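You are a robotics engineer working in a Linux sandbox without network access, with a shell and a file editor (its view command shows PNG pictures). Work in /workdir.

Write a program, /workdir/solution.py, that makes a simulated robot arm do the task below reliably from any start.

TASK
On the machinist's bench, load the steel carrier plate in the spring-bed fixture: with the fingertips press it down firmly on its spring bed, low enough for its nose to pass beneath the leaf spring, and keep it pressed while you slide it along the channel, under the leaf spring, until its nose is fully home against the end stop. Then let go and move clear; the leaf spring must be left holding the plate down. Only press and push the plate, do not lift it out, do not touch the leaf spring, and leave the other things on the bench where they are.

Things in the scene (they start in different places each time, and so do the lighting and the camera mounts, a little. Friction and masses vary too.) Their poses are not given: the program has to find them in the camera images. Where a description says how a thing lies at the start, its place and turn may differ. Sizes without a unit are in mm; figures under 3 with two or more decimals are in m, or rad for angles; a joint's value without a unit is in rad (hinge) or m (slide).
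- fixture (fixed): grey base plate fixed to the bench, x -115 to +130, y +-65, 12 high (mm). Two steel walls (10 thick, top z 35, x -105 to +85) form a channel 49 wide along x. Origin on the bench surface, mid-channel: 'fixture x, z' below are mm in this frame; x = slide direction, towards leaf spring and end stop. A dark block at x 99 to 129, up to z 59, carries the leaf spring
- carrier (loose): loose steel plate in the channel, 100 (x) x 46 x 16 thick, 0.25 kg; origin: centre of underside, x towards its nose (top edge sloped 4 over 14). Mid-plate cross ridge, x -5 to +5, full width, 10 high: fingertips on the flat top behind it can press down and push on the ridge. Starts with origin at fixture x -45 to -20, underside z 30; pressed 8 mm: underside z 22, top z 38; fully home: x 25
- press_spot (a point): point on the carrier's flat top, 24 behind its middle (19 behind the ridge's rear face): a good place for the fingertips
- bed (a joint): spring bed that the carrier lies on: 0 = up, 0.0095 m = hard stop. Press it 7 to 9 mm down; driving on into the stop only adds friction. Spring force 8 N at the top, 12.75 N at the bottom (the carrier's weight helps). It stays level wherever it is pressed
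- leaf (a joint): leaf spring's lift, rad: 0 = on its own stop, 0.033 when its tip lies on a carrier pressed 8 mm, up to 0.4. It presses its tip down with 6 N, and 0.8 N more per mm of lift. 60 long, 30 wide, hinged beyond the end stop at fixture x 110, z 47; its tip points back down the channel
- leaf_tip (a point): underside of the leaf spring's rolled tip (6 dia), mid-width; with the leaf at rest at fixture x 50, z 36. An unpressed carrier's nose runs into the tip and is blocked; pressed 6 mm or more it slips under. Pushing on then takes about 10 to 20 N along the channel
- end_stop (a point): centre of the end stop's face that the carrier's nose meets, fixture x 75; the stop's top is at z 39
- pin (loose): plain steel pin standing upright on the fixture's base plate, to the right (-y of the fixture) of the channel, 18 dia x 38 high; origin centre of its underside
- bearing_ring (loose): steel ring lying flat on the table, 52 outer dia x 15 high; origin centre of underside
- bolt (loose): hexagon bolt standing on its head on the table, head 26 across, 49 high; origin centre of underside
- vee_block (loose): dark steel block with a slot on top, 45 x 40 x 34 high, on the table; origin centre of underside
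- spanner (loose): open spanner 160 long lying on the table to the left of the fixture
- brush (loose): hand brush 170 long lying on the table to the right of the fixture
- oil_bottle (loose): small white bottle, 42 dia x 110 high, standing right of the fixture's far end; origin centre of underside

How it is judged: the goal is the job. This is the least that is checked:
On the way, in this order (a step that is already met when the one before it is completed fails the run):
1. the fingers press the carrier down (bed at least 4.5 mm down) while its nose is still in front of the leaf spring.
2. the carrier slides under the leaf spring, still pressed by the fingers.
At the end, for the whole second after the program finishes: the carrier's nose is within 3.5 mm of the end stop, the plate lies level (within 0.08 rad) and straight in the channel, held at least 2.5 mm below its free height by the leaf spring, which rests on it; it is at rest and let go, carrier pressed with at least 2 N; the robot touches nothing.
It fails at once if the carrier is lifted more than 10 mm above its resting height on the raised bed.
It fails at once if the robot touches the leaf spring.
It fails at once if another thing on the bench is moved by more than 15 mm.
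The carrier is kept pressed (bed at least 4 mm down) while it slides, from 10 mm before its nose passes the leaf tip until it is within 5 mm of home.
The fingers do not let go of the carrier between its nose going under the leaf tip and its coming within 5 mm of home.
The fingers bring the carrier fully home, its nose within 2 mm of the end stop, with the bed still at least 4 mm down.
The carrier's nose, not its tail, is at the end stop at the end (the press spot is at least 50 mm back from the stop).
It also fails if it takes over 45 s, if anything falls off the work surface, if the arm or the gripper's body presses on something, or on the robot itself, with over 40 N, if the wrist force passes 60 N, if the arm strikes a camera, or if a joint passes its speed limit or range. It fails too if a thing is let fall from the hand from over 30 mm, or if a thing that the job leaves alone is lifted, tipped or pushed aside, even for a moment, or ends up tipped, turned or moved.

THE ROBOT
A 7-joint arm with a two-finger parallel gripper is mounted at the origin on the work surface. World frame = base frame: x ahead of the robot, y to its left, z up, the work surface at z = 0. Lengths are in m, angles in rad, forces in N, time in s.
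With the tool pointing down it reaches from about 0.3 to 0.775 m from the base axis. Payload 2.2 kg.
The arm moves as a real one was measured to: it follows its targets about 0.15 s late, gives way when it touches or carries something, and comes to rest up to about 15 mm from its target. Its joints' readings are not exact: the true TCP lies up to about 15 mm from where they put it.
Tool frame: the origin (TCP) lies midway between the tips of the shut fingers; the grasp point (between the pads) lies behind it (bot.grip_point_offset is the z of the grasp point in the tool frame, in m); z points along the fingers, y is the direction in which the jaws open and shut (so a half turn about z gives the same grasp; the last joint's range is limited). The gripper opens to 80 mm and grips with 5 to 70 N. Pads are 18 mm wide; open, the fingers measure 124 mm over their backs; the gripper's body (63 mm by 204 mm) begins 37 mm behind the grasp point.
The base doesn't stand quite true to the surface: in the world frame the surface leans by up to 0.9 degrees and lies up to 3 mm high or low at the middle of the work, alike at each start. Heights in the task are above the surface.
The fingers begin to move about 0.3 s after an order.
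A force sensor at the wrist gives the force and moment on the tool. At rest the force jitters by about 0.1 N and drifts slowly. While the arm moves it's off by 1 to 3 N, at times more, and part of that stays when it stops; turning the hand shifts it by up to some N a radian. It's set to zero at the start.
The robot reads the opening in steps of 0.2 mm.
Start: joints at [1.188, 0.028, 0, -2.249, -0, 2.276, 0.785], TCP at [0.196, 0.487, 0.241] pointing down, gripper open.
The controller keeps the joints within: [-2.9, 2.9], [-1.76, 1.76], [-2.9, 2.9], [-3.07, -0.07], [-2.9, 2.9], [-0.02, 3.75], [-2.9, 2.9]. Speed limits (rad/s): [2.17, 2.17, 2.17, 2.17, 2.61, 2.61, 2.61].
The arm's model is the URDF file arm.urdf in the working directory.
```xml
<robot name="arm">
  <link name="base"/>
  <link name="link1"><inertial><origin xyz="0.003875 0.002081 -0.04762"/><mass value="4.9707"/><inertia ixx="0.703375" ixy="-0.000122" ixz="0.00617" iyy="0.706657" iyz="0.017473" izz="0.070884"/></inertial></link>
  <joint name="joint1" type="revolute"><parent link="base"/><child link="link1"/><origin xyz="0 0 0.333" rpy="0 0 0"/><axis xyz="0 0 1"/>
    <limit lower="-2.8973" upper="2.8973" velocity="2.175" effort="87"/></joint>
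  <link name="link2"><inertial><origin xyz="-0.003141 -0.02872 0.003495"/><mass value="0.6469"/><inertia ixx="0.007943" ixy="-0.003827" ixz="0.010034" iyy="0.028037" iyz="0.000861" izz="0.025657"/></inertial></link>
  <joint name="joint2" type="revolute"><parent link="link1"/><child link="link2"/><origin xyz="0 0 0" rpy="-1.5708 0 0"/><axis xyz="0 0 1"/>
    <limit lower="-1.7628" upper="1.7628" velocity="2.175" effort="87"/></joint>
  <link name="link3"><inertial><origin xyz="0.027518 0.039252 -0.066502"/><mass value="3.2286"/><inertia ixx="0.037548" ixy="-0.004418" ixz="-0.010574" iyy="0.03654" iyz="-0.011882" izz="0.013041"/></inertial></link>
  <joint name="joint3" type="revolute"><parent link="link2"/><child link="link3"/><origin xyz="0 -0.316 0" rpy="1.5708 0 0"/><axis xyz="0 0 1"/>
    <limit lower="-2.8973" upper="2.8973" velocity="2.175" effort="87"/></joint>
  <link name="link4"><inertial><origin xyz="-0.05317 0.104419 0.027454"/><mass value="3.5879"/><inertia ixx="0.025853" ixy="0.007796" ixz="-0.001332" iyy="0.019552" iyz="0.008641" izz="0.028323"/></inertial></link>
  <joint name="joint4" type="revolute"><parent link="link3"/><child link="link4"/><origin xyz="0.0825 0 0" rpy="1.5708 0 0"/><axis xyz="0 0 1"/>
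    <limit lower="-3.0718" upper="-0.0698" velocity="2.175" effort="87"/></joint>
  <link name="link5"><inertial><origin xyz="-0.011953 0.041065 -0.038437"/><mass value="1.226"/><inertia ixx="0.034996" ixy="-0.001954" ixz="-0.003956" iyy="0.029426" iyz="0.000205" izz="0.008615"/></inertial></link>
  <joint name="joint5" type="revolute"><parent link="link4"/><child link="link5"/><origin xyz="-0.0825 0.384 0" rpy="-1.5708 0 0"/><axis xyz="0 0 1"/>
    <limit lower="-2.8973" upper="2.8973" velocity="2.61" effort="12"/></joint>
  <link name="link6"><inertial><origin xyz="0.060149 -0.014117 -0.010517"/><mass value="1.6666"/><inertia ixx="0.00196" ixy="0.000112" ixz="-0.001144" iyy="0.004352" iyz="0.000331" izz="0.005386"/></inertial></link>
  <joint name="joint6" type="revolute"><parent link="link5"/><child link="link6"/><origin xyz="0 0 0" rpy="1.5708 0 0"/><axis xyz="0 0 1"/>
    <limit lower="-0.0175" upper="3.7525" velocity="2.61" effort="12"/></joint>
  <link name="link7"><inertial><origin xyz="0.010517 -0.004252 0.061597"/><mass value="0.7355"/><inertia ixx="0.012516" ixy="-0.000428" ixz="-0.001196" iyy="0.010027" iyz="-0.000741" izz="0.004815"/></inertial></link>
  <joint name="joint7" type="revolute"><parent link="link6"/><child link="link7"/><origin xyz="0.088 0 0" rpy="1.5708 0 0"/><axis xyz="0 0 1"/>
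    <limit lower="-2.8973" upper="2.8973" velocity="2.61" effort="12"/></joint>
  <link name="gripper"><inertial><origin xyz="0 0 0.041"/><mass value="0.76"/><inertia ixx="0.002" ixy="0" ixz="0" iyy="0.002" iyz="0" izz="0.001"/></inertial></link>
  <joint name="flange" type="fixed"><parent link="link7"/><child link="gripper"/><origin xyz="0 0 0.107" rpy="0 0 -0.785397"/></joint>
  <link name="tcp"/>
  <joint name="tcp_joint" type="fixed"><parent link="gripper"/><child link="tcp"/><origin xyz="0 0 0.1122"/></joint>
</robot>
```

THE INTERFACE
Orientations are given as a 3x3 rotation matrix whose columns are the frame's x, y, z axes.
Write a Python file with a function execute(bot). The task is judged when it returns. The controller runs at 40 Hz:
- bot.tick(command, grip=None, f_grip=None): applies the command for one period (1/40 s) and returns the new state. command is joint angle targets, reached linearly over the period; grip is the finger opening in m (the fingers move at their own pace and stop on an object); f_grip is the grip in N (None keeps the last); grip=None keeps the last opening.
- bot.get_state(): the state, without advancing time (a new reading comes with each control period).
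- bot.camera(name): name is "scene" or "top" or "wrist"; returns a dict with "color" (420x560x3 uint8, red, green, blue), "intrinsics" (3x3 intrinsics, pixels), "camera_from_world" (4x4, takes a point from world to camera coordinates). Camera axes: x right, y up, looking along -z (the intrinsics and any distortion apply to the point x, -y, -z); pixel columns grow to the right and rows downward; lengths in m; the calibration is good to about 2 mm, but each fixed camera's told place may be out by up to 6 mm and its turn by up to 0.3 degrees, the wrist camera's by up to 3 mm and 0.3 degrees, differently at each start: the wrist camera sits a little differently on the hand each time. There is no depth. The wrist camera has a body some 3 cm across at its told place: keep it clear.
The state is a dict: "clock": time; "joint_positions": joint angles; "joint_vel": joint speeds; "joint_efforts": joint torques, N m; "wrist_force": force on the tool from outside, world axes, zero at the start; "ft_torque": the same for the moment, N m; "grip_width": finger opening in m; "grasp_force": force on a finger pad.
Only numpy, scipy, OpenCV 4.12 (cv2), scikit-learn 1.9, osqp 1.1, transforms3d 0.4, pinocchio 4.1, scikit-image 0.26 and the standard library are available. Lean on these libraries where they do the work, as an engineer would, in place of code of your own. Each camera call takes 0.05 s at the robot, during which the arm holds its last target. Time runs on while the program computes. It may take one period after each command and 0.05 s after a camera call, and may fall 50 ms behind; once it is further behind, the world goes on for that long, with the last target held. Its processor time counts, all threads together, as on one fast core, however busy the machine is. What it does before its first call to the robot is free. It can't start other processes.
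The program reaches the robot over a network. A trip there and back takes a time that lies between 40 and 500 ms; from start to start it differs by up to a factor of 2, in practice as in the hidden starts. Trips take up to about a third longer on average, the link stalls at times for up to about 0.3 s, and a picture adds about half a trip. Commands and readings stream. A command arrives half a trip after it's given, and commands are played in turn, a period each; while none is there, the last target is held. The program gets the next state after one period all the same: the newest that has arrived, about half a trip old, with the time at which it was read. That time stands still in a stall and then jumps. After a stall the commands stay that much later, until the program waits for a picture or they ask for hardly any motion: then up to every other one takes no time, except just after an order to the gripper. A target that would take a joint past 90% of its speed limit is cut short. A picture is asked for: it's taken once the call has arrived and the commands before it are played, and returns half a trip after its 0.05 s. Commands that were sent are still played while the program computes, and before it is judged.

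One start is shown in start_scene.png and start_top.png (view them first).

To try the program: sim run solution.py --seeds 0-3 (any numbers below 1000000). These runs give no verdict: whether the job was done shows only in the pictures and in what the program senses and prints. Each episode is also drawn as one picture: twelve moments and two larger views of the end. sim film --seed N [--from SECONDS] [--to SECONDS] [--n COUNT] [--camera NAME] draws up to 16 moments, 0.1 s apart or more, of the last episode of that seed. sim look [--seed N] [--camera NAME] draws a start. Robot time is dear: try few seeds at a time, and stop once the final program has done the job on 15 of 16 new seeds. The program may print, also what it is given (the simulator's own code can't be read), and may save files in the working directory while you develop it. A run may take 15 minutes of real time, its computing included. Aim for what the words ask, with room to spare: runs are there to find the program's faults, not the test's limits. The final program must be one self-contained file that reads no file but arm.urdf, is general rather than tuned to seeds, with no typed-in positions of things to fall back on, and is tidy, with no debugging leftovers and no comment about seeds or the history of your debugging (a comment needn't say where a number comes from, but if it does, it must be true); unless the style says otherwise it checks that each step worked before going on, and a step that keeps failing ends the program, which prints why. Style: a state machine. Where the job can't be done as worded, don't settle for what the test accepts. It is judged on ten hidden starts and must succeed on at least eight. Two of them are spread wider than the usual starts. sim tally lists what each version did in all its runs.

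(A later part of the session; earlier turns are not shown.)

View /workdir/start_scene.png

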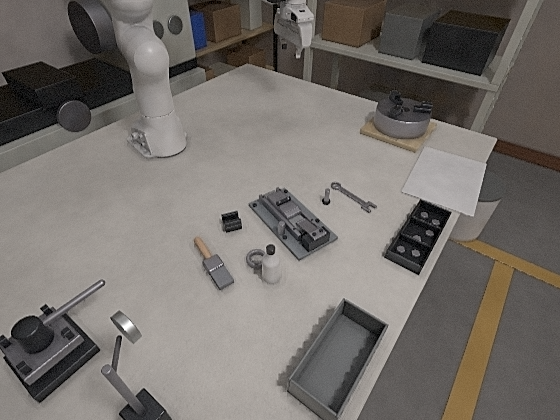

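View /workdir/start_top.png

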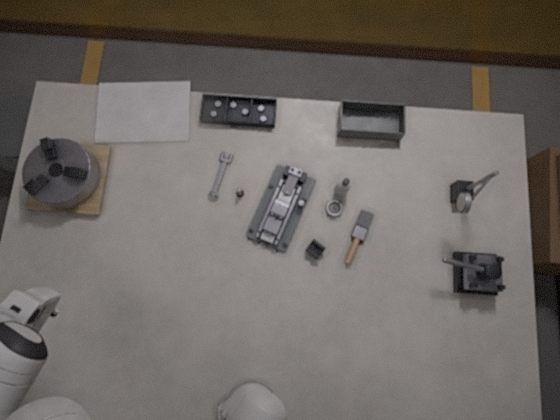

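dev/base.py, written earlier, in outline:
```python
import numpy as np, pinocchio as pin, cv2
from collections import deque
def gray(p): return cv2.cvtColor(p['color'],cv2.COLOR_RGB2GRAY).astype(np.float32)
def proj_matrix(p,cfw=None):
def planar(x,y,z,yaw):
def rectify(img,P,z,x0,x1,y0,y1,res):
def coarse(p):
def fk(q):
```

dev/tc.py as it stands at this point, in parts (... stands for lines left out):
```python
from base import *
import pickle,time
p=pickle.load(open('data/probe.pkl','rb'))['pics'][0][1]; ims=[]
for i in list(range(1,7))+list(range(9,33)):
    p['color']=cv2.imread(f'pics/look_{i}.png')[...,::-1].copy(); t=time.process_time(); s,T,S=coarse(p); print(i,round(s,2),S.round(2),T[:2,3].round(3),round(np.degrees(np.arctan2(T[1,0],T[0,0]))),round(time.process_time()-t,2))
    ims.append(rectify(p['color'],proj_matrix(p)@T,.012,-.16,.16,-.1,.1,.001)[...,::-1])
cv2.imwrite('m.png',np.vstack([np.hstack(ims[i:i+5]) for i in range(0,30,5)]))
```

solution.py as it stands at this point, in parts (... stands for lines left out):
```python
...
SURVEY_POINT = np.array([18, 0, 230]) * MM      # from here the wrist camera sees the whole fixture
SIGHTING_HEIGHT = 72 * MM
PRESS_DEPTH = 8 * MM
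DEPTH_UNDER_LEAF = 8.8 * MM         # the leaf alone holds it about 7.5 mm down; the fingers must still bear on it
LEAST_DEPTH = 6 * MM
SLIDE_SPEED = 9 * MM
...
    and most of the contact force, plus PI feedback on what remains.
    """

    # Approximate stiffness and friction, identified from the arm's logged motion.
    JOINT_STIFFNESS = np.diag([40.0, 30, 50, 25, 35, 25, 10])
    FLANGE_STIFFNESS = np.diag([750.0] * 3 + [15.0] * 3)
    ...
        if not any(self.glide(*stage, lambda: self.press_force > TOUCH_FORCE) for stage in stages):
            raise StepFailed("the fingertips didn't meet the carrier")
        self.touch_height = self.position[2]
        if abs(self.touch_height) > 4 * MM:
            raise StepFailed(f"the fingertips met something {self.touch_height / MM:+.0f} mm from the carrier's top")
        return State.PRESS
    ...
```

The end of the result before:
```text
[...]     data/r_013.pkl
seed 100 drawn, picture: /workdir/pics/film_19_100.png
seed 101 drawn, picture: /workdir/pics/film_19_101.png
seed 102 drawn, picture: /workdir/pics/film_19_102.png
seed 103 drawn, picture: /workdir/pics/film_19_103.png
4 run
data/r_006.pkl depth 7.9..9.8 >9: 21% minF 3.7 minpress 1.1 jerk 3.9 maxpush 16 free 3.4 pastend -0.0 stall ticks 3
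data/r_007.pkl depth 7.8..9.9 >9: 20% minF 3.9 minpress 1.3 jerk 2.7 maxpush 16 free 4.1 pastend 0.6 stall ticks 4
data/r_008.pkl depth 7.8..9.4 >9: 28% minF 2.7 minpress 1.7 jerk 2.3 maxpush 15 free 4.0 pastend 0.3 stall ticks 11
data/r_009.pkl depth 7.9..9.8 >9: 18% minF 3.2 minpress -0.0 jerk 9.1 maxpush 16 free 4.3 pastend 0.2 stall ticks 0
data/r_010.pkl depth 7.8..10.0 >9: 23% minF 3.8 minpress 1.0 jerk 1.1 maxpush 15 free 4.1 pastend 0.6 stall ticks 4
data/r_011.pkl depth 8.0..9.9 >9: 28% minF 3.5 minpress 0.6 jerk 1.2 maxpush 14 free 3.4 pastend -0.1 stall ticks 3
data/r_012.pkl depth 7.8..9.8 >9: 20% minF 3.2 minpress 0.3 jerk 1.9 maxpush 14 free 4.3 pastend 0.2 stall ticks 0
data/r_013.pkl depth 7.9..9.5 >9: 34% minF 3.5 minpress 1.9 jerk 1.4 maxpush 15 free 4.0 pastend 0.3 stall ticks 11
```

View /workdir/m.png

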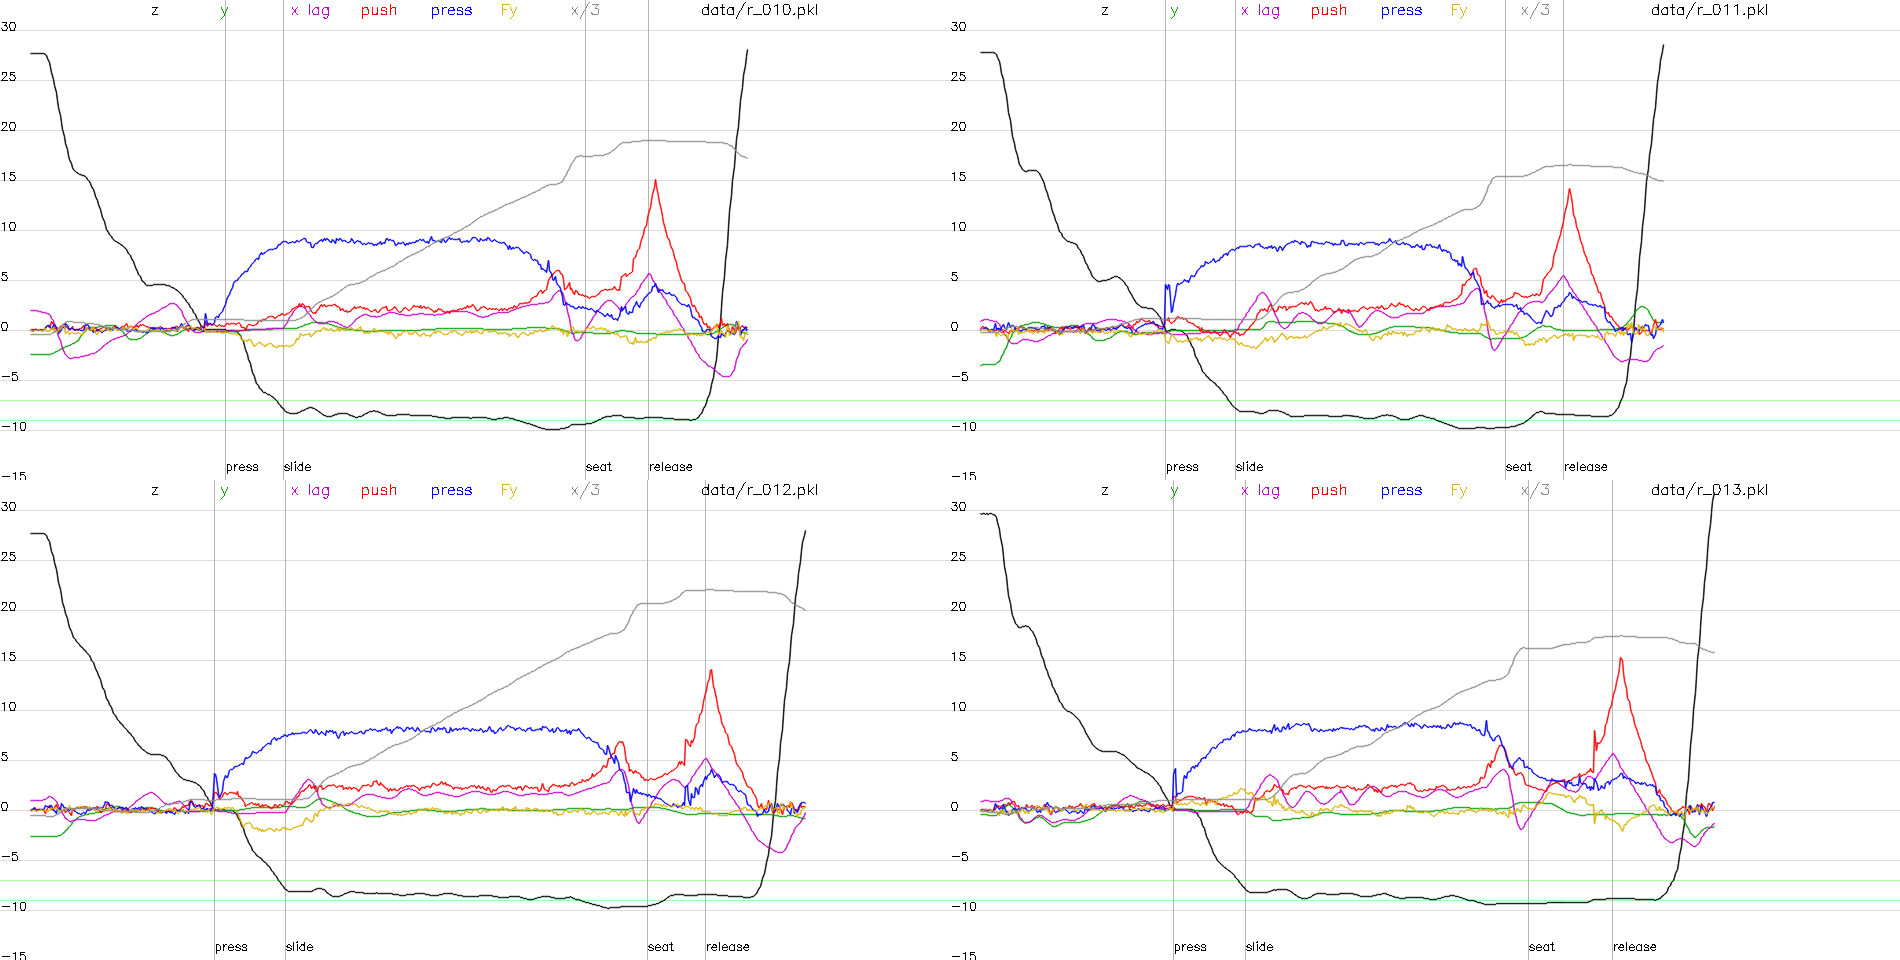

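```bash
cd /workdir; python - <<'E'
s=open('solution.py').read()
def rep(a,b):
    global s
    assert s.count(a)==1,(a,s.count(a)); s=s.replace(a,b)
rep("abs(self.touch_height) > 4 * MM","abs(self.touch_height) > 3 * MM")
rep("# the leaf alone holds it about 7.5 mm down; the fingers must still bear on it","# deeper than the leaf alone holds it, so the fingers still bear on it")
rep("# Approximate stiffness and friction, identified from the arm's logged motion.","# An approximate model of how the arm follows its targets.")
open('solution.py','w').write(s)
E
cat > dev/faults.py <<'E'
import sys; sys.path.insert(0,'/workdir')
import numpy as np, solution as S
def execute(bot):
    L=S.Loader(bot); fc=S.find_carrier; rf=S.refit_far_end
    def bad_carrier(*a):
        c=fc(*a)
        return c+[.009,0,0] if L.state is S.State.SIGHT_RIDGE and not L.failures[S.State.TOUCH] else c
    def bad_refit(*a):
        if L.state is S.State.SIGHT_HOME and not L.failures[L.state]: raise S.StepFailed('injected')
        return rf(*a)
    S.find_carrier=bad_carrier; S.refit_far_end=bad_refit
    pt=L.push_to
    def bad_push(x,until):
        if L.state is S.State.SLIDE and not L.failures[L.state]: return pt(x,lambda:L.position[0]>L.end_x-.018)
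        if L.state is S.State.SEAT and not L.failures[L.state]: return True
        return pt(x,until)
    L.push_to=bad_push; L.run()
E
sim run dev/faults.py --seeds 100
cat > dev/clear.py <<'E'
from base import *
import pickle
p=pickle.load(open('data/probe.pkl','rb'))['pics'][0][1]; ims=[]
for i in list(range(1,7))+list(range(9,33)):
    p['color']=cv2.imread(f'pics/look_{i}.png')[...,::-1].copy(); s,T,S=coarse(p)
    im=rectify(p['color'],proj_matrix(p)@T,.0,-.13,.22,-.2,.11,.001)[...,::-1].copy(); cv2.rectangle(im,(130-95,200-102),(130+43,200+102),(0,0,255)); ims.append(im)
cv2.imwrite('m.png',np.vstack([np.hstack(ims[i:i+6]) for i in range(0,30,6)]))
E
python dev/clear.py; cat solution.py
```

View /workdir/m.png

```text
seed 100: ran (30.65 s, 0.45 s of it while the program computed)
  peaks (forces smoothed over 0.04 s; joint_speed as a share of its limit): {'wrist_N': 20.58, 'joint_speed': 0.39}
  printed:
    SIGHT_HOME failed (attempt 1 of 3): injected
    TOUCH failed (attempt 1 of 3): the fingertips met something +11 mm from the carrier's top
    SLIDE failed (attempt 1 of 3): stopped 18 mm short of home, 9.1 mm down, pushing with 2 N
    SEAT failed (attempt 1 of 3): the carrier lies 2.6 mm short of home, 8.7 mm down
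    Loaded: the carrier lies 0.0 mm from home, held 8.1 mm down.
seed 100 drawn, picture: /workdir/pics/film_20_100.png
1 run
"""Load the carrier plate in the spring-bed fixture.

The top camera finds the fixture roughly and the wrist camera finds it exactly, by its screws.
The shut fingertips then press the carrier down just behind its ridge, slide it under the leaf
spring to the end stop, let go and rise clear. `Loader` is the state machine that does this.
"""
from collections import Counter, deque, namedtuple
from enum import Enum, auto

import cv2
import numpy as np
import pinocchio as pin
from scipy.ndimage import map_coordinates
from scipy.optimize import least_squares, minimize

MM = 1e-3
PERIOD = 1 / 40

# The parts. The fixture frame has x along the channel and z up from the bench.
PLATE_X = (-115 * MM, 130 * MM)
PLATE_HALF_WIDTH = 65 * MM
PLATE_TOP = 12 * MM
CARRIER_TOP = 46 * MM               # the carrier's flat top with the bed up
CARRIER_START = (-45 * MM, -20 * MM)
CARRIER_HOME = 25 * MM
CARRIER_HALF_LENGTH = 50 * MM
RIDGE_HALF_LENGTH = 5 * MM
RIDGE_HEIGHT = 10 * MM
LEAF_TIP_X = 50 * MM
PAD_HALF_WIDTH = 9 * MM

# The dark part of the finger pads, measured by wrist pictures and touch; z is in the tool frame.
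PAD_Z = (-3.3 * MM, -17.2 * MM)
PAD_THICKNESS = 9.15 * MM

# Round screw heads as measured in wrist pictures; shade is -1 for dark ones and +1 for bright ones.
Screw = namedtuple("Screw", "centre radius shade")


def screw_pair(x, y, z, radius, shade):
    return [Screw(np.array([x, side * y, z]) * MM, radius * MM, shade) for side in (1, -1)]


FAR_WALL_SCREWS = screw_pair(60, 29.5, 35.5, 3.5, -1)
NEAR_WALL_SCREWS = screw_pair(-90, 29.5, 35.5, 3.3, -1)
BLOCK_SCREWS = screw_pair(118, 11, 58, 5.2, -1)
FIXTURE_SCREWS = FAR_WALL_SCREWS + NEAR_WALL_SCREWS + BLOCK_SCREWS
RIDGE_SCREWS = screw_pair(0, 14, 11, 3.4, +1)      # from the middle of the carrier's flat top

# The job. Lengths along x are from the middle of the carrier to the middle of the fingertips.
PUSHING_X = -(RIDGE_HALF_LENGTH + PAD_HALF_WIDTH)
CLEAR_X = PUSHING_X - 4 * MM        # while coming down past the top of the ridge
LANDING_X = PUSHING_X - 0.5 * MM    # so close that the fingertips hardly slip when they begin to push
SURVEY_POINT = np.array([18, 0, 230]) * MM      # from here the wrist camera sees the whole fixture
SIGHTING_HEIGHT = 72 * MM
PRESS_DEPTH = 8 * MM
DEPTH_UNDER_LEAF = 8.8 * MM         # deeper than the leaf alone holds it, so the fingers still bear on it
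LEAST_DEPTH = 6 * MM
SLIDE_SPEED = 9 * MM
TOUCH_FORCE = 2.3                   # below what moves the bed
PRESS_FORCE_LIMIT = 20.0
SEATING_FORCE = 8.0                 # on top of the sliding friction
PUSH_FORCE_LIMIT = 32.0
HOME_TOLERANCE = 1.2 * MM
VIEW_SHIFTS = np.array([[0, 0, 0], [6, 10, 8], [-6, -10, 16]]) * MM     # a new viewpoint for each attempt
ATTEMPTS = len(VIEW_SHIFTS)


class StepFailed(Exception):
    """A step did not achieve what it should; the message says why."""


# ----------------------------------------------------------------- geometry
def placement(x=0.0, y=0.0, z=0.0, yaw=0.0):
    return pin.SE3(pin.rpy.rpyToMatrix(0.0, 0.0, yaw), np.array([x, y, z])).homogeneous


def nudged(pose, change):
    """The pose shifted by change[:3] and turned by change[3:6], along its own axes."""
    return pose @ pin.SE3(pin.exp3(change[3:6]), change[:3]).homogeneous


def transform(pose, points):
    return points @ pose[:3, :3].T + pose[:3, 3]


# --------------------------------------------------------------- perception
class View:
    """A picture as log brightness, with its projection from the world frame."""

    def __init__(self, picture):
        grey = cv2.cvtColor(picture["color"], cv2.COLOR_RGB2GRAY).astype(np.float32)
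        self.image = np.log(grey + 10.0)
        self.matrix = picture["intrinsics"] @ np.diag([1.0, -1.0, -1.0]) @ picture["camera_from_world"][:3]

    def project(self, pose, points):
        """Pixels of points given in the frame `pose`."""
        rays = transform(self.matrix @ pose, points)
        return rays[..., :2] / rays[..., 2:]

    def brightness(self, pixels):
        return map_coordinates(self.image, [pixels[..., 1], pixels[..., 0]], order=1, mode="nearest")

    def rectify(self, pose, centre, reach, cell):
        """The horizontal plane through `centre` in the frame `pose`, `reach` cells each way.

        Columns run along x and rows along y.
        """
        x, y, z = centre
        to_plane = np.array([[cell, 0, x - reach[0] * cell], [0, cell, y - reach[1] * cell], [0, 0, z], [0, 0, 1]])
        return cv2.warpPerspective(self.image, self.matrix @ pose @ to_plane, (2 * reach[0] + 1, 2 * reach[1] + 1),
                                   flags=cv2.INTER_LINEAR | cv2.WARP_INVERSE_MAP, borderMode=cv2.BORDER_REPLICATE)


def screw_likeness(view, pose, screw, centre, reach, cell):
    """Map around `centre` of how well the edges form the screw's rim: 1 is a perfect rim."""
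    radii = np.array([1.0, 1.1]) * screw.radius / cell      # a head looks wider where its side shows
    rim_width = max(0.4 * MM / cell, 0.6)
    margin = int(radii[-1] + 2 * rim_width) + 2
    patch = view.rectify(pose, centre, (reach[0] + margin, reach[1] + margin), cell)
    slope = np.dstack(np.gradient(cv2.GaussianBlur(patch, (0, 0), rim_width), cell / MM)[::-1])
    slope /= np.hypot(np.linalg.norm(slope, axis=2, keepdims=True), 0.06)
    offsets = np.dstack(np.meshgrid(*[np.arange(-margin, margin + 1.0)] * 2))
    distance = np.linalg.norm(offsets, axis=2, keepdims=True)
    maps = []
    for radius in radii:
        rim = np.exp(-0.5 * ((distance - radius) / rim_width) ** 2)
        template = -screw.shade * rim / rim.sum() * offsets / np.maximum(distance, 1.0)
        maps.append(cv2.matchTemplate(slope.astype(np.float32), template.astype(np.float32), cv2.TM_CCORR))
    return np.max(maps, axis=0)


def find_screw(view, pose, screw, centre, window):
    """Pixel of the screw within `window` of `centre`, or None if it isn't clearly there."""
    cell = 0.25 * MM
    reach = round(window / cell)
    likeness = screw_likeness(view, pose, screw, centre, (reach, reach), cell)
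    row, col = np.unravel_index(likeness.argmax(), likeness.shape)
    if likeness[row, col] < 0.55 or min(row, col) == 0 or max(row, col) == 2 * reach:
        return None
    peak = [index - reach + 0.5 * (a - c) / (a - 2 * b + c)
            for index, (a, b, c) in ((col, likeness[row, col - 1:col + 2]), (row, likeness[row - 1:row + 2, col]))]
    return view.project(pose, centre + cell * np.array([*peak, 0.0]))


def find_base_plate(view):
    """Rough fixture pose from above: the plate-sized dark rectangle within the arm's reach."""
    cell, reach, middle = 4 * MM, 140, np.array([0.5, 0.0, 0.0])
    half_length, half_width = round((PLATE_X[1] - PLATE_X[0]) / 2 / cell), round(PLATE_HALF_WIDTH / cell)
    steps = cell * np.arange(-reach, reach + 1)
    grid = np.dstack([*np.meshgrid(steps, steps), np.zeros((steps.size, steps.size))])
    inside = np.abs(grid).max(axis=2) < cell * (reach - half_length - 3)
    best_score, best_pose = -np.inf, None
    for yaw in np.radians(np.arange(-90, 90, 2)):
        frame = placement(*middle, yaw)
        image = view.rectify(frame, (0, 0, PLATE_TOP), (reach, reach), cell)
        along, across = cv2.blur(image, (2 * half_length - 5, 5)), cv2.blur(image, (3, 2 * half_width - 1))
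        contrast = np.array([np.roll(band, side * (half + gap), axis) - np.roll(band, side * (half - gap), axis)
                             for band, axis, half, gap in ((along, 0, half_width, 3), (across, 1, half_length, 2))
                             for side in (1, -1)])
        world = transform(frame, grid)
        radius = np.hypot(world[..., 0], world[..., 1])
        allowed = inside & (radius > 0.3) & (radius < 0.775) & (world[..., 0] > 0.2)
        score = np.where(allowed, contrast.min(axis=0) + contrast.mean(axis=0), -np.inf)
        cell_index = np.unravel_index(score.argmax(), score.shape)
        if score[cell_index] > best_score:
            best_score = score[cell_index]
            best_pose = placement(*world[cell_index], yaw) @ placement(x=-np.mean(PLATE_X))
    if best_score < 0.25:
        raise StepFailed("the top camera shows no base plate within reach")
    return best_pose


def match_screw_pattern(view, rough):
    """Search shift, height and turn around a rough fixture pose for its pattern of screws."""
    reach, shift = 60, 32
    maps = [cv2.dilate(screw_likeness(view, rough, screw, screw.centre, (reach, reach), MM).clip(0) ** 2,
                       np.ones((3, 3))) for screw in FIXTURE_SCREWS]
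    centres = np.array([screw.centre for screw in FIXTURE_SCREWS])
    projection = view.matrix @ rough
    eye = -np.linalg.solve(projection[:, :3], projection[:, 3])
    best_score, best_pose = -np.inf, None
    for height in np.arange(-21, 22, 3) * MM:
        for yaw in np.radians(np.arange(-8, 8.1, 0.8)):
            rays = transform(placement(z=height, yaw=yaw), centres) - eye
            scale = (centres[:, 2:] - eye[2]) / rays[:, 2:]
            corners = np.rint((eye + scale * rays - centres)[:, :2] / MM).astype(int) + reach - shift
            corners = corners.clip(0, 2 * (reach - shift))
            score = sum(m[row:row + 2 * shift + 1, col:col + 2 * shift + 1] for m, (col, row) in zip(maps, corners))
            row, col = np.unravel_index(score.argmax(), score.shape)
            if score[row, col] > best_score:
                x, y = np.array([col - shift, row - shift]) * MM / scale.mean()
                best_score, best_pose = score[row, col], rough @ placement(x, y, height, yaw)
    return best_pose


def fit_fixture(view, guess):
    """Full fixture pose from the screws found close to where the guess puts them."""
    pose, needed = guess, 4
    spread, pixel_spread = np.array([20 * MM] * 3 + [0.015] * 3), 0.3
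    for window in (4 * MM, 2 * MM):
        sought = [(screw.centre, find_screw(view, pose, screw, screw.centre, window)) for screw in FIXTURE_SCREWS]
        found = [(centre, pixel) for centre, pixel in sought if pixel is not None]
        if len(found) < needed:
            raise StepFailed(f"only {len(found)} of the fixture's screws are visible")
        centres, pixels = map(np.array, zip(*found))

        def misfit(change):
            errors = view.project(nudged(guess, change * spread), centres) - pixels
            return np.concatenate([errors.ravel() / pixel_spread, change])

        pose = nudged(guess, least_squares(misfit, np.zeros(6), loss="soft_l1").x * spread)
    if np.sum(np.linalg.norm(view.project(pose, centres) - pixels, axis=1) < 1.5) < needed:
        raise StepFailed("the screws seen don't match the fixture")
    return pose


def find_pair(view, fixture, screws, guess, window):
    """Origin, in the fixture frame, of the part that bears two screws; sought within `window` of the guess."""
    cell = 0.5 * MM
    reach = round(window / cell), round(12 * MM / cell)
    maps = [cv2.dilate(screw_likeness(view, fixture, screw, guess + screw.centre, reach, cell), np.ones((3, 7)))
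            for screw in screws]
    row, col = np.unravel_index((np.minimum(*maps) + sum(maps)).argmax(), maps[0].shape)
    rough = guess + cell * np.array([col - reach[0], row - reach[1], 0])
    pixels = [find_screw(view, fixture, screw, rough + screw.centre, 3.5 * MM) for screw in screws]
    if any(pixel is None for pixel in pixels):
        raise StepFailed(f"the screws on the {'ridge' if screws is RIDGE_SCREWS else 'walls'} are not visible")
    centres = np.array([screw.centre for screw in screws])
    return MM * least_squares(lambda p: (view.project(fixture, centres + p * MM) - pixels).ravel(), rough / MM).x


def find_carrier(view, fixture, x, depth, window):
    """Middle of the carrier's flat top in the fixture frame, sought around `x`."""
    return find_pair(view, fixture, RIDGE_SCREWS, np.array([x, 0, CARRIER_TOP - depth]), window)


def refit_far_end(view, fixture):
    """The fixture pose shifted to match a close view of its far end."""
    return fixture @ placement(*find_pair(view, fixture, FAR_WALL_SCREWS, np.zeros(3), 12 * MM))


def pad_outline(opening):
    """Pairs of tool-frame points just inside and just outside the pads, as the wrist camera sees them."""
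    front, (tip, top), step = PAD_HALF_WIDTH, PAD_Z, 0.4 * MM
    inner, outer = opening / 2, opening / 2 + PAD_THICKNESS
    edges = [((front, inner + 2 * MM, tip), (front, outer - 3 * MM, tip), (step, 0, step)),
             ((-front, inner + 2 * MM, top), (-front, outer - 3 * MM, top), (-step, 0, -step)),
             ((front, outer, tip - 2 * MM), (front, outer, top + 2 * MM), (0, step, 0))]
    if opening > 0.05:
        face = inner + 0.5 * MM
        edges.append(((-front, face, top + MM), (-front, face, top + 5 * MM), (0, -step, 0)))
    points = np.concatenate([np.linspace(start, end, 8) for start, end, _ in edges])
    outward = np.repeat([direction for _, _, direction in edges], 8, axis=0)
    pairs = np.array([points - outward, points + outward])
    return np.concatenate([pairs, pairs * [1, -1, 1]], axis=1)


def find_fingertips(sightings):
    """Where the wrist camera shows the fingertips in the tool frame; not at zero, as its mount is inexact.

    Each sighting is a wrist view with the tool pose and finger opening at that time.
    """
    outlines = [(view, tool, pad_outline(opening)) for view, tool, opening in sightings]

    def contrast(shifts):
        steps = []
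        for view, tool, outline in outlines:
            inside, outside = view.brightness(view.project(tool, outline[:, None] + MM * shifts[:, None]))
            steps.append(np.tanh((outside - inside) / 0.4))
        return np.concatenate(steps, axis=1).mean(axis=1)

    grid = np.mgrid[-8:8.1:0.8, -8:8.1:0.8, -8:8.1:1.6].reshape(3, -1).T
    start = grid[contrast(grid).argmax()]
    fit = minimize(lambda shift: -contrast(shift[None])[0], start, method="Nelder-Mead",
                   options={"initial_simplex": start + 0.6 * np.eye(4, 3), "xatol": 0.03, "fatol": 1e-3})
    if -fit.fun < 0.25:
        raise StepFailed("the wrist camera doesn't show the finger pads clearly")
    return fit.x * MM


# ---------------------------------------------------------------------- arm
class Arm:
    """Moves the fingertips accurately with an arm that is soft, late and has sticky joints.

    The targets sent are the wanted joint angles plus what it takes to overcome joint friction
< truncated lines 297-351 >
...tact else np.zeros(3)

    def solve(self, position, rotation):
        """Joint angles that put the fingertips there, with the elbow up."""
        joints = self.wanted.copy()
        for _ in range(100):
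            pose = self.tool_pose(joints)
            error = np.concatenate([position - rotation @ self.fingertips - pose[:3, 3],
                                    pin.log3(rotation @ pose[:3, :3].T), [-joints[2]]])
            if np.abs(error).max() < 1e-5:
                if np.all((joints > self.model.lowerPositionLimit + 0.1)
                          & (joints < self.model.upperPositionLimit - 0.1)):
                    return joints
                break
            change = np.linalg.solve(np.vstack([self.jacobian(joints, self.tcp), np.eye(7)[2]]), error)
            joints += change * min(1.0, 0.2 / np.abs(change).max())
        raise StepFailed(f"the arm can't reach {position.round(3)}")

    def step(self, joints):
        """Follow the wanted joint angles for one period."""
        change, self.wanted = joints - self.wanted, joints
        self.heading += (np.sign(change) - self.heading) * np.minimum(np.abs(change) / 5e-4, 1.0)
        self.load += (self.force - self.load) * PERIOD / (self.LOAD_SMOOTHING + PERIOD)
        error = np.clip(self.expected - self.reading["joint_positions"], -0.02, 0.02)
        if np.abs(self.expected - joints).max() < 0.04:
            self.trim = np.clip(self.trim + self.INTEGRAL_GAIN * PERIOD * error, -0.15, 0.15)
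        flange = self.jacobian(joints, self.flange)
        stiffness = self.JOINT_STIFFNESS + flange.T @ self.FLANGE_STIFFNESS @ flange
        torque = self.JOINT_FRICTION * self.heading - self.LOAD_SHARE * self.load @ self.jacobian(joints, self.tcp)[:3]
        targets = joints + self.trim + self.PROPORTIONAL_GAIN * error + np.linalg.solve(stiffness, torque)

        # Hold still through a stall of the link, and as long again for the backlog to clear.
        stalled = 0
        while not self.send(targets):
            stalled += 1
        for _ in range(stalled):
            self.send(targets)

    def send(self, targets):
        """Send the targets with the fingers shut; true if a new reading came back."""
        clock = self.reading["clock"]
        self.reading = self.bot.tick(targets, grip=0.0, f_grip=40.0)
        self.recent.append(self.wanted)
        self.expected += (self.recent[0] - self.expected) * PERIOD / (self.LAG + PERIOD)
        return self.reading["clock"] > clock

    def hold(self, duration):
        for _ in range(round(duration / PERIOD)):
            self.step(self.wanted)

    def move(self, position, rotation, tolerance):
        """Move through free space and come to rest within the tolerance."""
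        start, goal = self.wanted, self.solve(position, rotation)
        duration = 0.5 + 1.7 * np.sqrt(np.abs(goal - start).max())
        for phase in np.linspace(0, 1, round(duration / PERIOD))[1:]:
            self.step(start + (goal - start) * phase ** 3 * (10 - 15 * phase + 6 * phase ** 2))
        self.hold(0.35)
        for _ in range(round(2.5 / PERIOD)):
            if np.linalg.norm(self.position - position) < tolerance and np.abs(self.reading["joint_vel"]).max() < 0.008:
                return
            self.step(goal)
        raise StepFailed(f"the arm stays {np.linalg.norm(self.position - position) / MM:.1f} mm from its target")

    def glide(self, position, rotation, speed, until=lambda: False):
        """Move in a straight line; stop early and return true as soon as `until()` holds."""
        start = self.wanted_position
        periods = int(np.linalg.norm(position - start) / speed / PERIOD) + 1
        for point in np.linspace(start, position, periods + 1)[1:]:
            if until():
                return True
            self.step(self.solve(point, rotation))
        return until()

    def begin_contact(self):
        """Zero the force reading and note the trim that holds the unloaded arm."""
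        readings = []
        for _ in range(6):
            self.step(self.wanted)
            readings.append(self.reading["wrist_force"])
        self.force_zero = np.mean(readings, axis=0)
        self.free_trim = self.trim.copy()

    def end_contact(self, rotation):
        """Take the load off the fingertips where they are."""
        start, goal, trim = self.wanted, self.solve(self.position, rotation), self.trim.copy()
        self.force_zero = None
        for phase in np.linspace(0, 1, round(0.6 / PERIOD)):
            self.trim = trim + (self.free_trim - trim) * phase
            self.step(start + (goal - start) * phase)

    def look(self, camera):
        view = View(self.bot.camera(camera))
        self.reading = self.bot.get_state()
        return view


# ------------------------------------------------------------ state machine
class State(Enum):
    LOCATE = auto()
    SURVEY = auto()
    SIGHT_HOME = auto()
    SIGHT_RIDGE = auto()
    TOUCH = auto()
    PRESS = auto()
    SLIDE = auto()
    SEAT = auto()
    RELEASE = auto()
    INSPECT = auto()
    DONE = auto()
    FAILED = auto()


class Loader:
    """Each state has a method that does its step, checks it and returns the next state.

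    A step that fails raises StepFailed and is tried again, at most ATTEMPTS times in all.
    """

    def __init__(self, bot):
        self.arm = Arm(bot)
        self.state = State.LOCATE
        self.failures = Counter()
        self.sightings = []         # of the finger pads
        self.fixture = None         # pose in the world
        self.carrier = None         # middle of its flat top, in the fixture frame
        self.home = None            # where that point is in the world at home, with the bed up
        self.track = None           # frame at that point's starting place, with x towards home
        self.travel = None          # from there to home
        self.touch_height = None    # of the unpressed carrier, in the track frame

    def run(self):
        steps = {State.LOCATE: self.locate, State.SURVEY: self.survey, State.SIGHT_HOME: self.sight_home,
                 State.SIGHT_RIDGE: self.sight_ridge, State.TOUCH: self.touch, State.PRESS: self.press,
                 State.SLIDE: self.slide, State.SEAT: self.seat, State.RELEASE: self.release,
                 State.INSPECT: self.inspect}
        while self.state in steps:
            try:
                self.state = steps[self.state]()
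            except StepFailed as reason:
                self.state = self.after_failure(reason)

    def after_failure(self, reason):
        """Report the failure, get into a safe position and return the state to go on with."""
        self.failures[self.state] += 1
        print(f"{self.state.name} failed (attempt {self.failures[self.state]} of {ATTEMPTS}): {reason}")
        if self.failures[self.state] == ATTEMPTS:
            print(f"Giving up: {reason}")
            if self.arm.in_contact:
                self.lift_off()
            return State.FAILED
        if self.state in (State.TOUCH, State.PRESS):
            self.lift_off()
            return State.SIGHT_RIDGE
        if self.state in (State.SLIDE, State.SEAT):
            self.ease_push()
        return self.state

    # States

    def locate(self):
        self.fixture = find_base_plate(self.arm.look("top"))
        self.note_pads(self.arm.look("wrist"))
        return State.SURVEY

    def survey(self):
        view = self.look_from(SURVEY_POINT, 8 * MM)
        if self.arm.reading["grip_width"] > 3 * MM:
            raise StepFailed("the fingers have not shut")
        self.note_pads(view)
        self.fixture = fit_fixture(view, match_screw_pattern(view, self.fixture))
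        self.carrier = find_carrier(view, self.fixture, np.mean(CARRIER_START), 0, 35 * MM)
        self.arm.fingertips = find_fingertips(self.sightings)
        return State.SIGHT_HOME

    def sight_home(self):
        """The joint readings err differently from place to place, so look from where the slide will end."""
        view = self.look_from((CARRIER_HOME + PUSHING_X, 0, SIGHTING_HEIGHT), 4 * MM)
        self.fixture = refit_far_end(view, self.fixture)
        self.home = transform(self.fixture, np.array([CARRIER_HOME, 0, CARRIER_TOP]))
        return State.SIGHT_RIDGE

    def sight_ridge(self):
        """Look from where the slide will start, and lay the track from there to home."""
        view = self.look_from((self.carrier[0] + CLEAR_X, 0, SIGHTING_HEIGHT), 4 * MM)
        self.carrier = find_carrier(view, self.fixture, self.carrier[0], 0, 12 * MM)
        start = transform(self.fixture, self.carrier)
        self.travel = np.linalg.norm(self.home - start)
        along = (self.home - start) / self.travel
        if along @ self.fixture[:3, 0] < np.cos(0.2):
            raise StepFailed("the carrier doesn't lie in line with the channel")
        across = np.cross(self.fixture[:3, 2], along)
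        across /= np.linalg.norm(across)
        self.track = pin.SE3(np.column_stack([along, across, np.cross(along, across)]), start).homogeneous
        return State.TOUCH

    def touch(self):
        """Come down behind the ridge, close up to it and go on down until the carrier's top is felt."""
        self.arm.begin_contact()
        stages = ((CLEAR_X, RIDGE_HEIGHT + 6 * MM, 16 * MM), (CLEAR_X, RIDGE_HEIGHT - 3 * MM, 10 * MM),
                  (LANDING_X, 3.5 * MM, 5 * MM), (LANDING_X, -9 * MM, 6 * MM))
        if not any(self.glide(*stage, lambda: self.press_force > TOUCH_FORCE) for stage in stages):
            raise StepFailed("the fingertips didn't meet the carrier")
        self.touch_height = self.position[2]
        if abs(self.touch_height) > 3 * MM:
            raise StepFailed(f"the fingertips met something {self.touch_height / MM:+.0f} mm from the carrier's top")
        return State.PRESS

    def press(self):
        z = self.touch_height - PRESS_DEPTH
        if self.glide(LANDING_X, z, 7 * MM, lambda: self.press_force > PRESS_FORCE_LIMIT):
            raise StepFailed("the carrier won't go down")
        for _ in range(8):
            self.arm.hold(0.25)
            if abs(self.depth - PRESS_DEPTH) < 0.8 * MM and TOUCH_FORCE < self.press_force < PRESS_FORCE_LIMIT:
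                return State.SLIDE
        raise StepFailed(f"pressed {self.depth / MM:.1f} mm with {self.press_force:.1f} N")

    def slide(self):
        """Slide the pressed carrier under the leaf spring, to a little short of home."""
        nose_at_leaf = self.end_x - (CARRIER_HOME + CARRIER_HALF_LENGTH - LEAF_TIP_X)
        for x in (nose_at_leaf, self.end_x - 4 * MM):
            if self.push_to(x, lambda: self.push_force > PUSH_FORCE_LIMIT or self.depth < LEAST_DEPTH):
                raise StepFailed(f"stopped {(self.end_x - self.position[0]) / MM:.0f} mm short of home, "
                                 f"{self.depth / MM:.1f} mm down, pushing with {self.push_force:.0f} N")
        return State.SEAT

    def seat(self):
        """Push on until the end stop is felt, and make sure that it is the end stop."""
        extra = SEATING_FORCE * (1 + self.failures[State.SEAT])
        limit = min(self.push_force + extra, PUSH_FORCE_LIMIT)
        felt = self.push_to(self.end_x + 10 * MM, lambda: self.push_force > limit)
        if not felt or abs(self.end_x - self.position[0]) > HOME_TOLERANCE:
            self.check_loaded(self.arm.look("wrist"))
        return State.RELEASE

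    def release(self):
        self.lift_off()
        if self.position[2] < RIDGE_HEIGHT:
            raise StepFailed("the fingertips have not come clear of the ridge")
        return State.INSPECT

    def inspect(self):
        short, depth = self.check_loaded(self.look_from((5 * MM, 0, SIGHTING_HEIGHT + 25 * MM), 6 * MM))
        print(f"Loaded: the carrier lies {abs(short) / MM:.1f} mm from home, held {depth / MM:.1f} mm down.")
        return State.DONE

    # What the states share

    @property
    def hand(self):
        """Tool rotation: square to the fixture, with the wrist camera ahead of the fingers."""
        return self.fixture[:3, :3] @ np.diag([1.0, -1.0, -1.0])

    @property
    def position(self):
        """The fingertips in the track frame."""
        return transform(np.linalg.inv(self.track), self.arm.position)

    @property
    def end_x(self):
        """The fingertips' x in the track frame with the carrier pushed home."""
        return self.travel + PUSHING_X

    @property
    def depth(self):
        return self.touch_height - self.position[2]

    @property
    def push_force(self):
        return -self.arm.force @ self.track[:3, 0]

    @property
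    def press_force(self):
        return self.arm.force @ self.track[:3, 2]

    def look_from(self, point, tolerance):
        """Move the fingertips to a point of the fixture frame and take a wrist picture."""
        point = point + VIEW_SHIFTS[self.failures[self.state]]
        self.arm.move(transform(self.fixture, point), self.hand, tolerance)
        return self.arm.look("wrist")

    def note_pads(self, view):
        reading = self.arm.reading
        self.sightings.append((view, self.arm.tool_pose(reading["joint_positions"]), reading["grip_width"]))

    def check_loaded(self, view):
        """How far from home and how far down the picture shows the carrier; fails if it isn't loaded."""
        x, _, z = find_carrier(view, refit_far_end(view, self.fixture), CARRIER_HOME, PRESS_DEPTH, 15 * MM)
        short, depth = CARRIER_HOME - x, CARRIER_TOP - z
        if short > HOME_TOLERANCE or depth < 4 * MM:
            raise StepFailed(f"the carrier lies {short / MM:.1f} mm short of home, {depth / MM:.1f} mm down")
        return short, depth

    def glide(self, x, z, speed, until=lambda: False):
        """Glide to a point of the track frame; true if stopped by `until`."""
        return self.arm.glide(transform(self.track, np.array([x, 0.0, z])), self.hand, speed, until)

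    def push_to(self, x, until):
        """Push forward at pressing depth to x, unless already past it; true if stopped by `until`."""
        return x > self.position[0] and self.glide(x, self.touch_height - DEPTH_UNDER_LEAF, SLIDE_SPEED, until)

    def ease_push(self):
        """Stop pushing on, but stay down on the carrier and against its ridge."""
        self.glide(self.position[0] - 2 * MM, self.touch_height - DEPTH_UNDER_LEAF, 2 * SLIDE_SPEED)
        for _ in range(8):
            self.arm.hold(0.25)
            if self.push_force < PUSH_FORCE_LIMIT / 2 and self.depth > LEAST_DEPTH:
                break

    def lift_off(self):
        """Unload the fingertips, then rise, backing away from the ridge so as not to drag it up."""
        if self.arm.in_contact:
            self.arm.end_contact(self.hand)
        x, _, z = self.position
        self.glide(x - 3 * MM, z + 4 * MM, 15 * MM)
        self.glide(x - 6 * MM, SIGHTING_HEIGHT - CARRIER_TOP, 50 * MM)
        self.arm.hold(0.25)


def execute(bot):
    Loader(bot).run()
```

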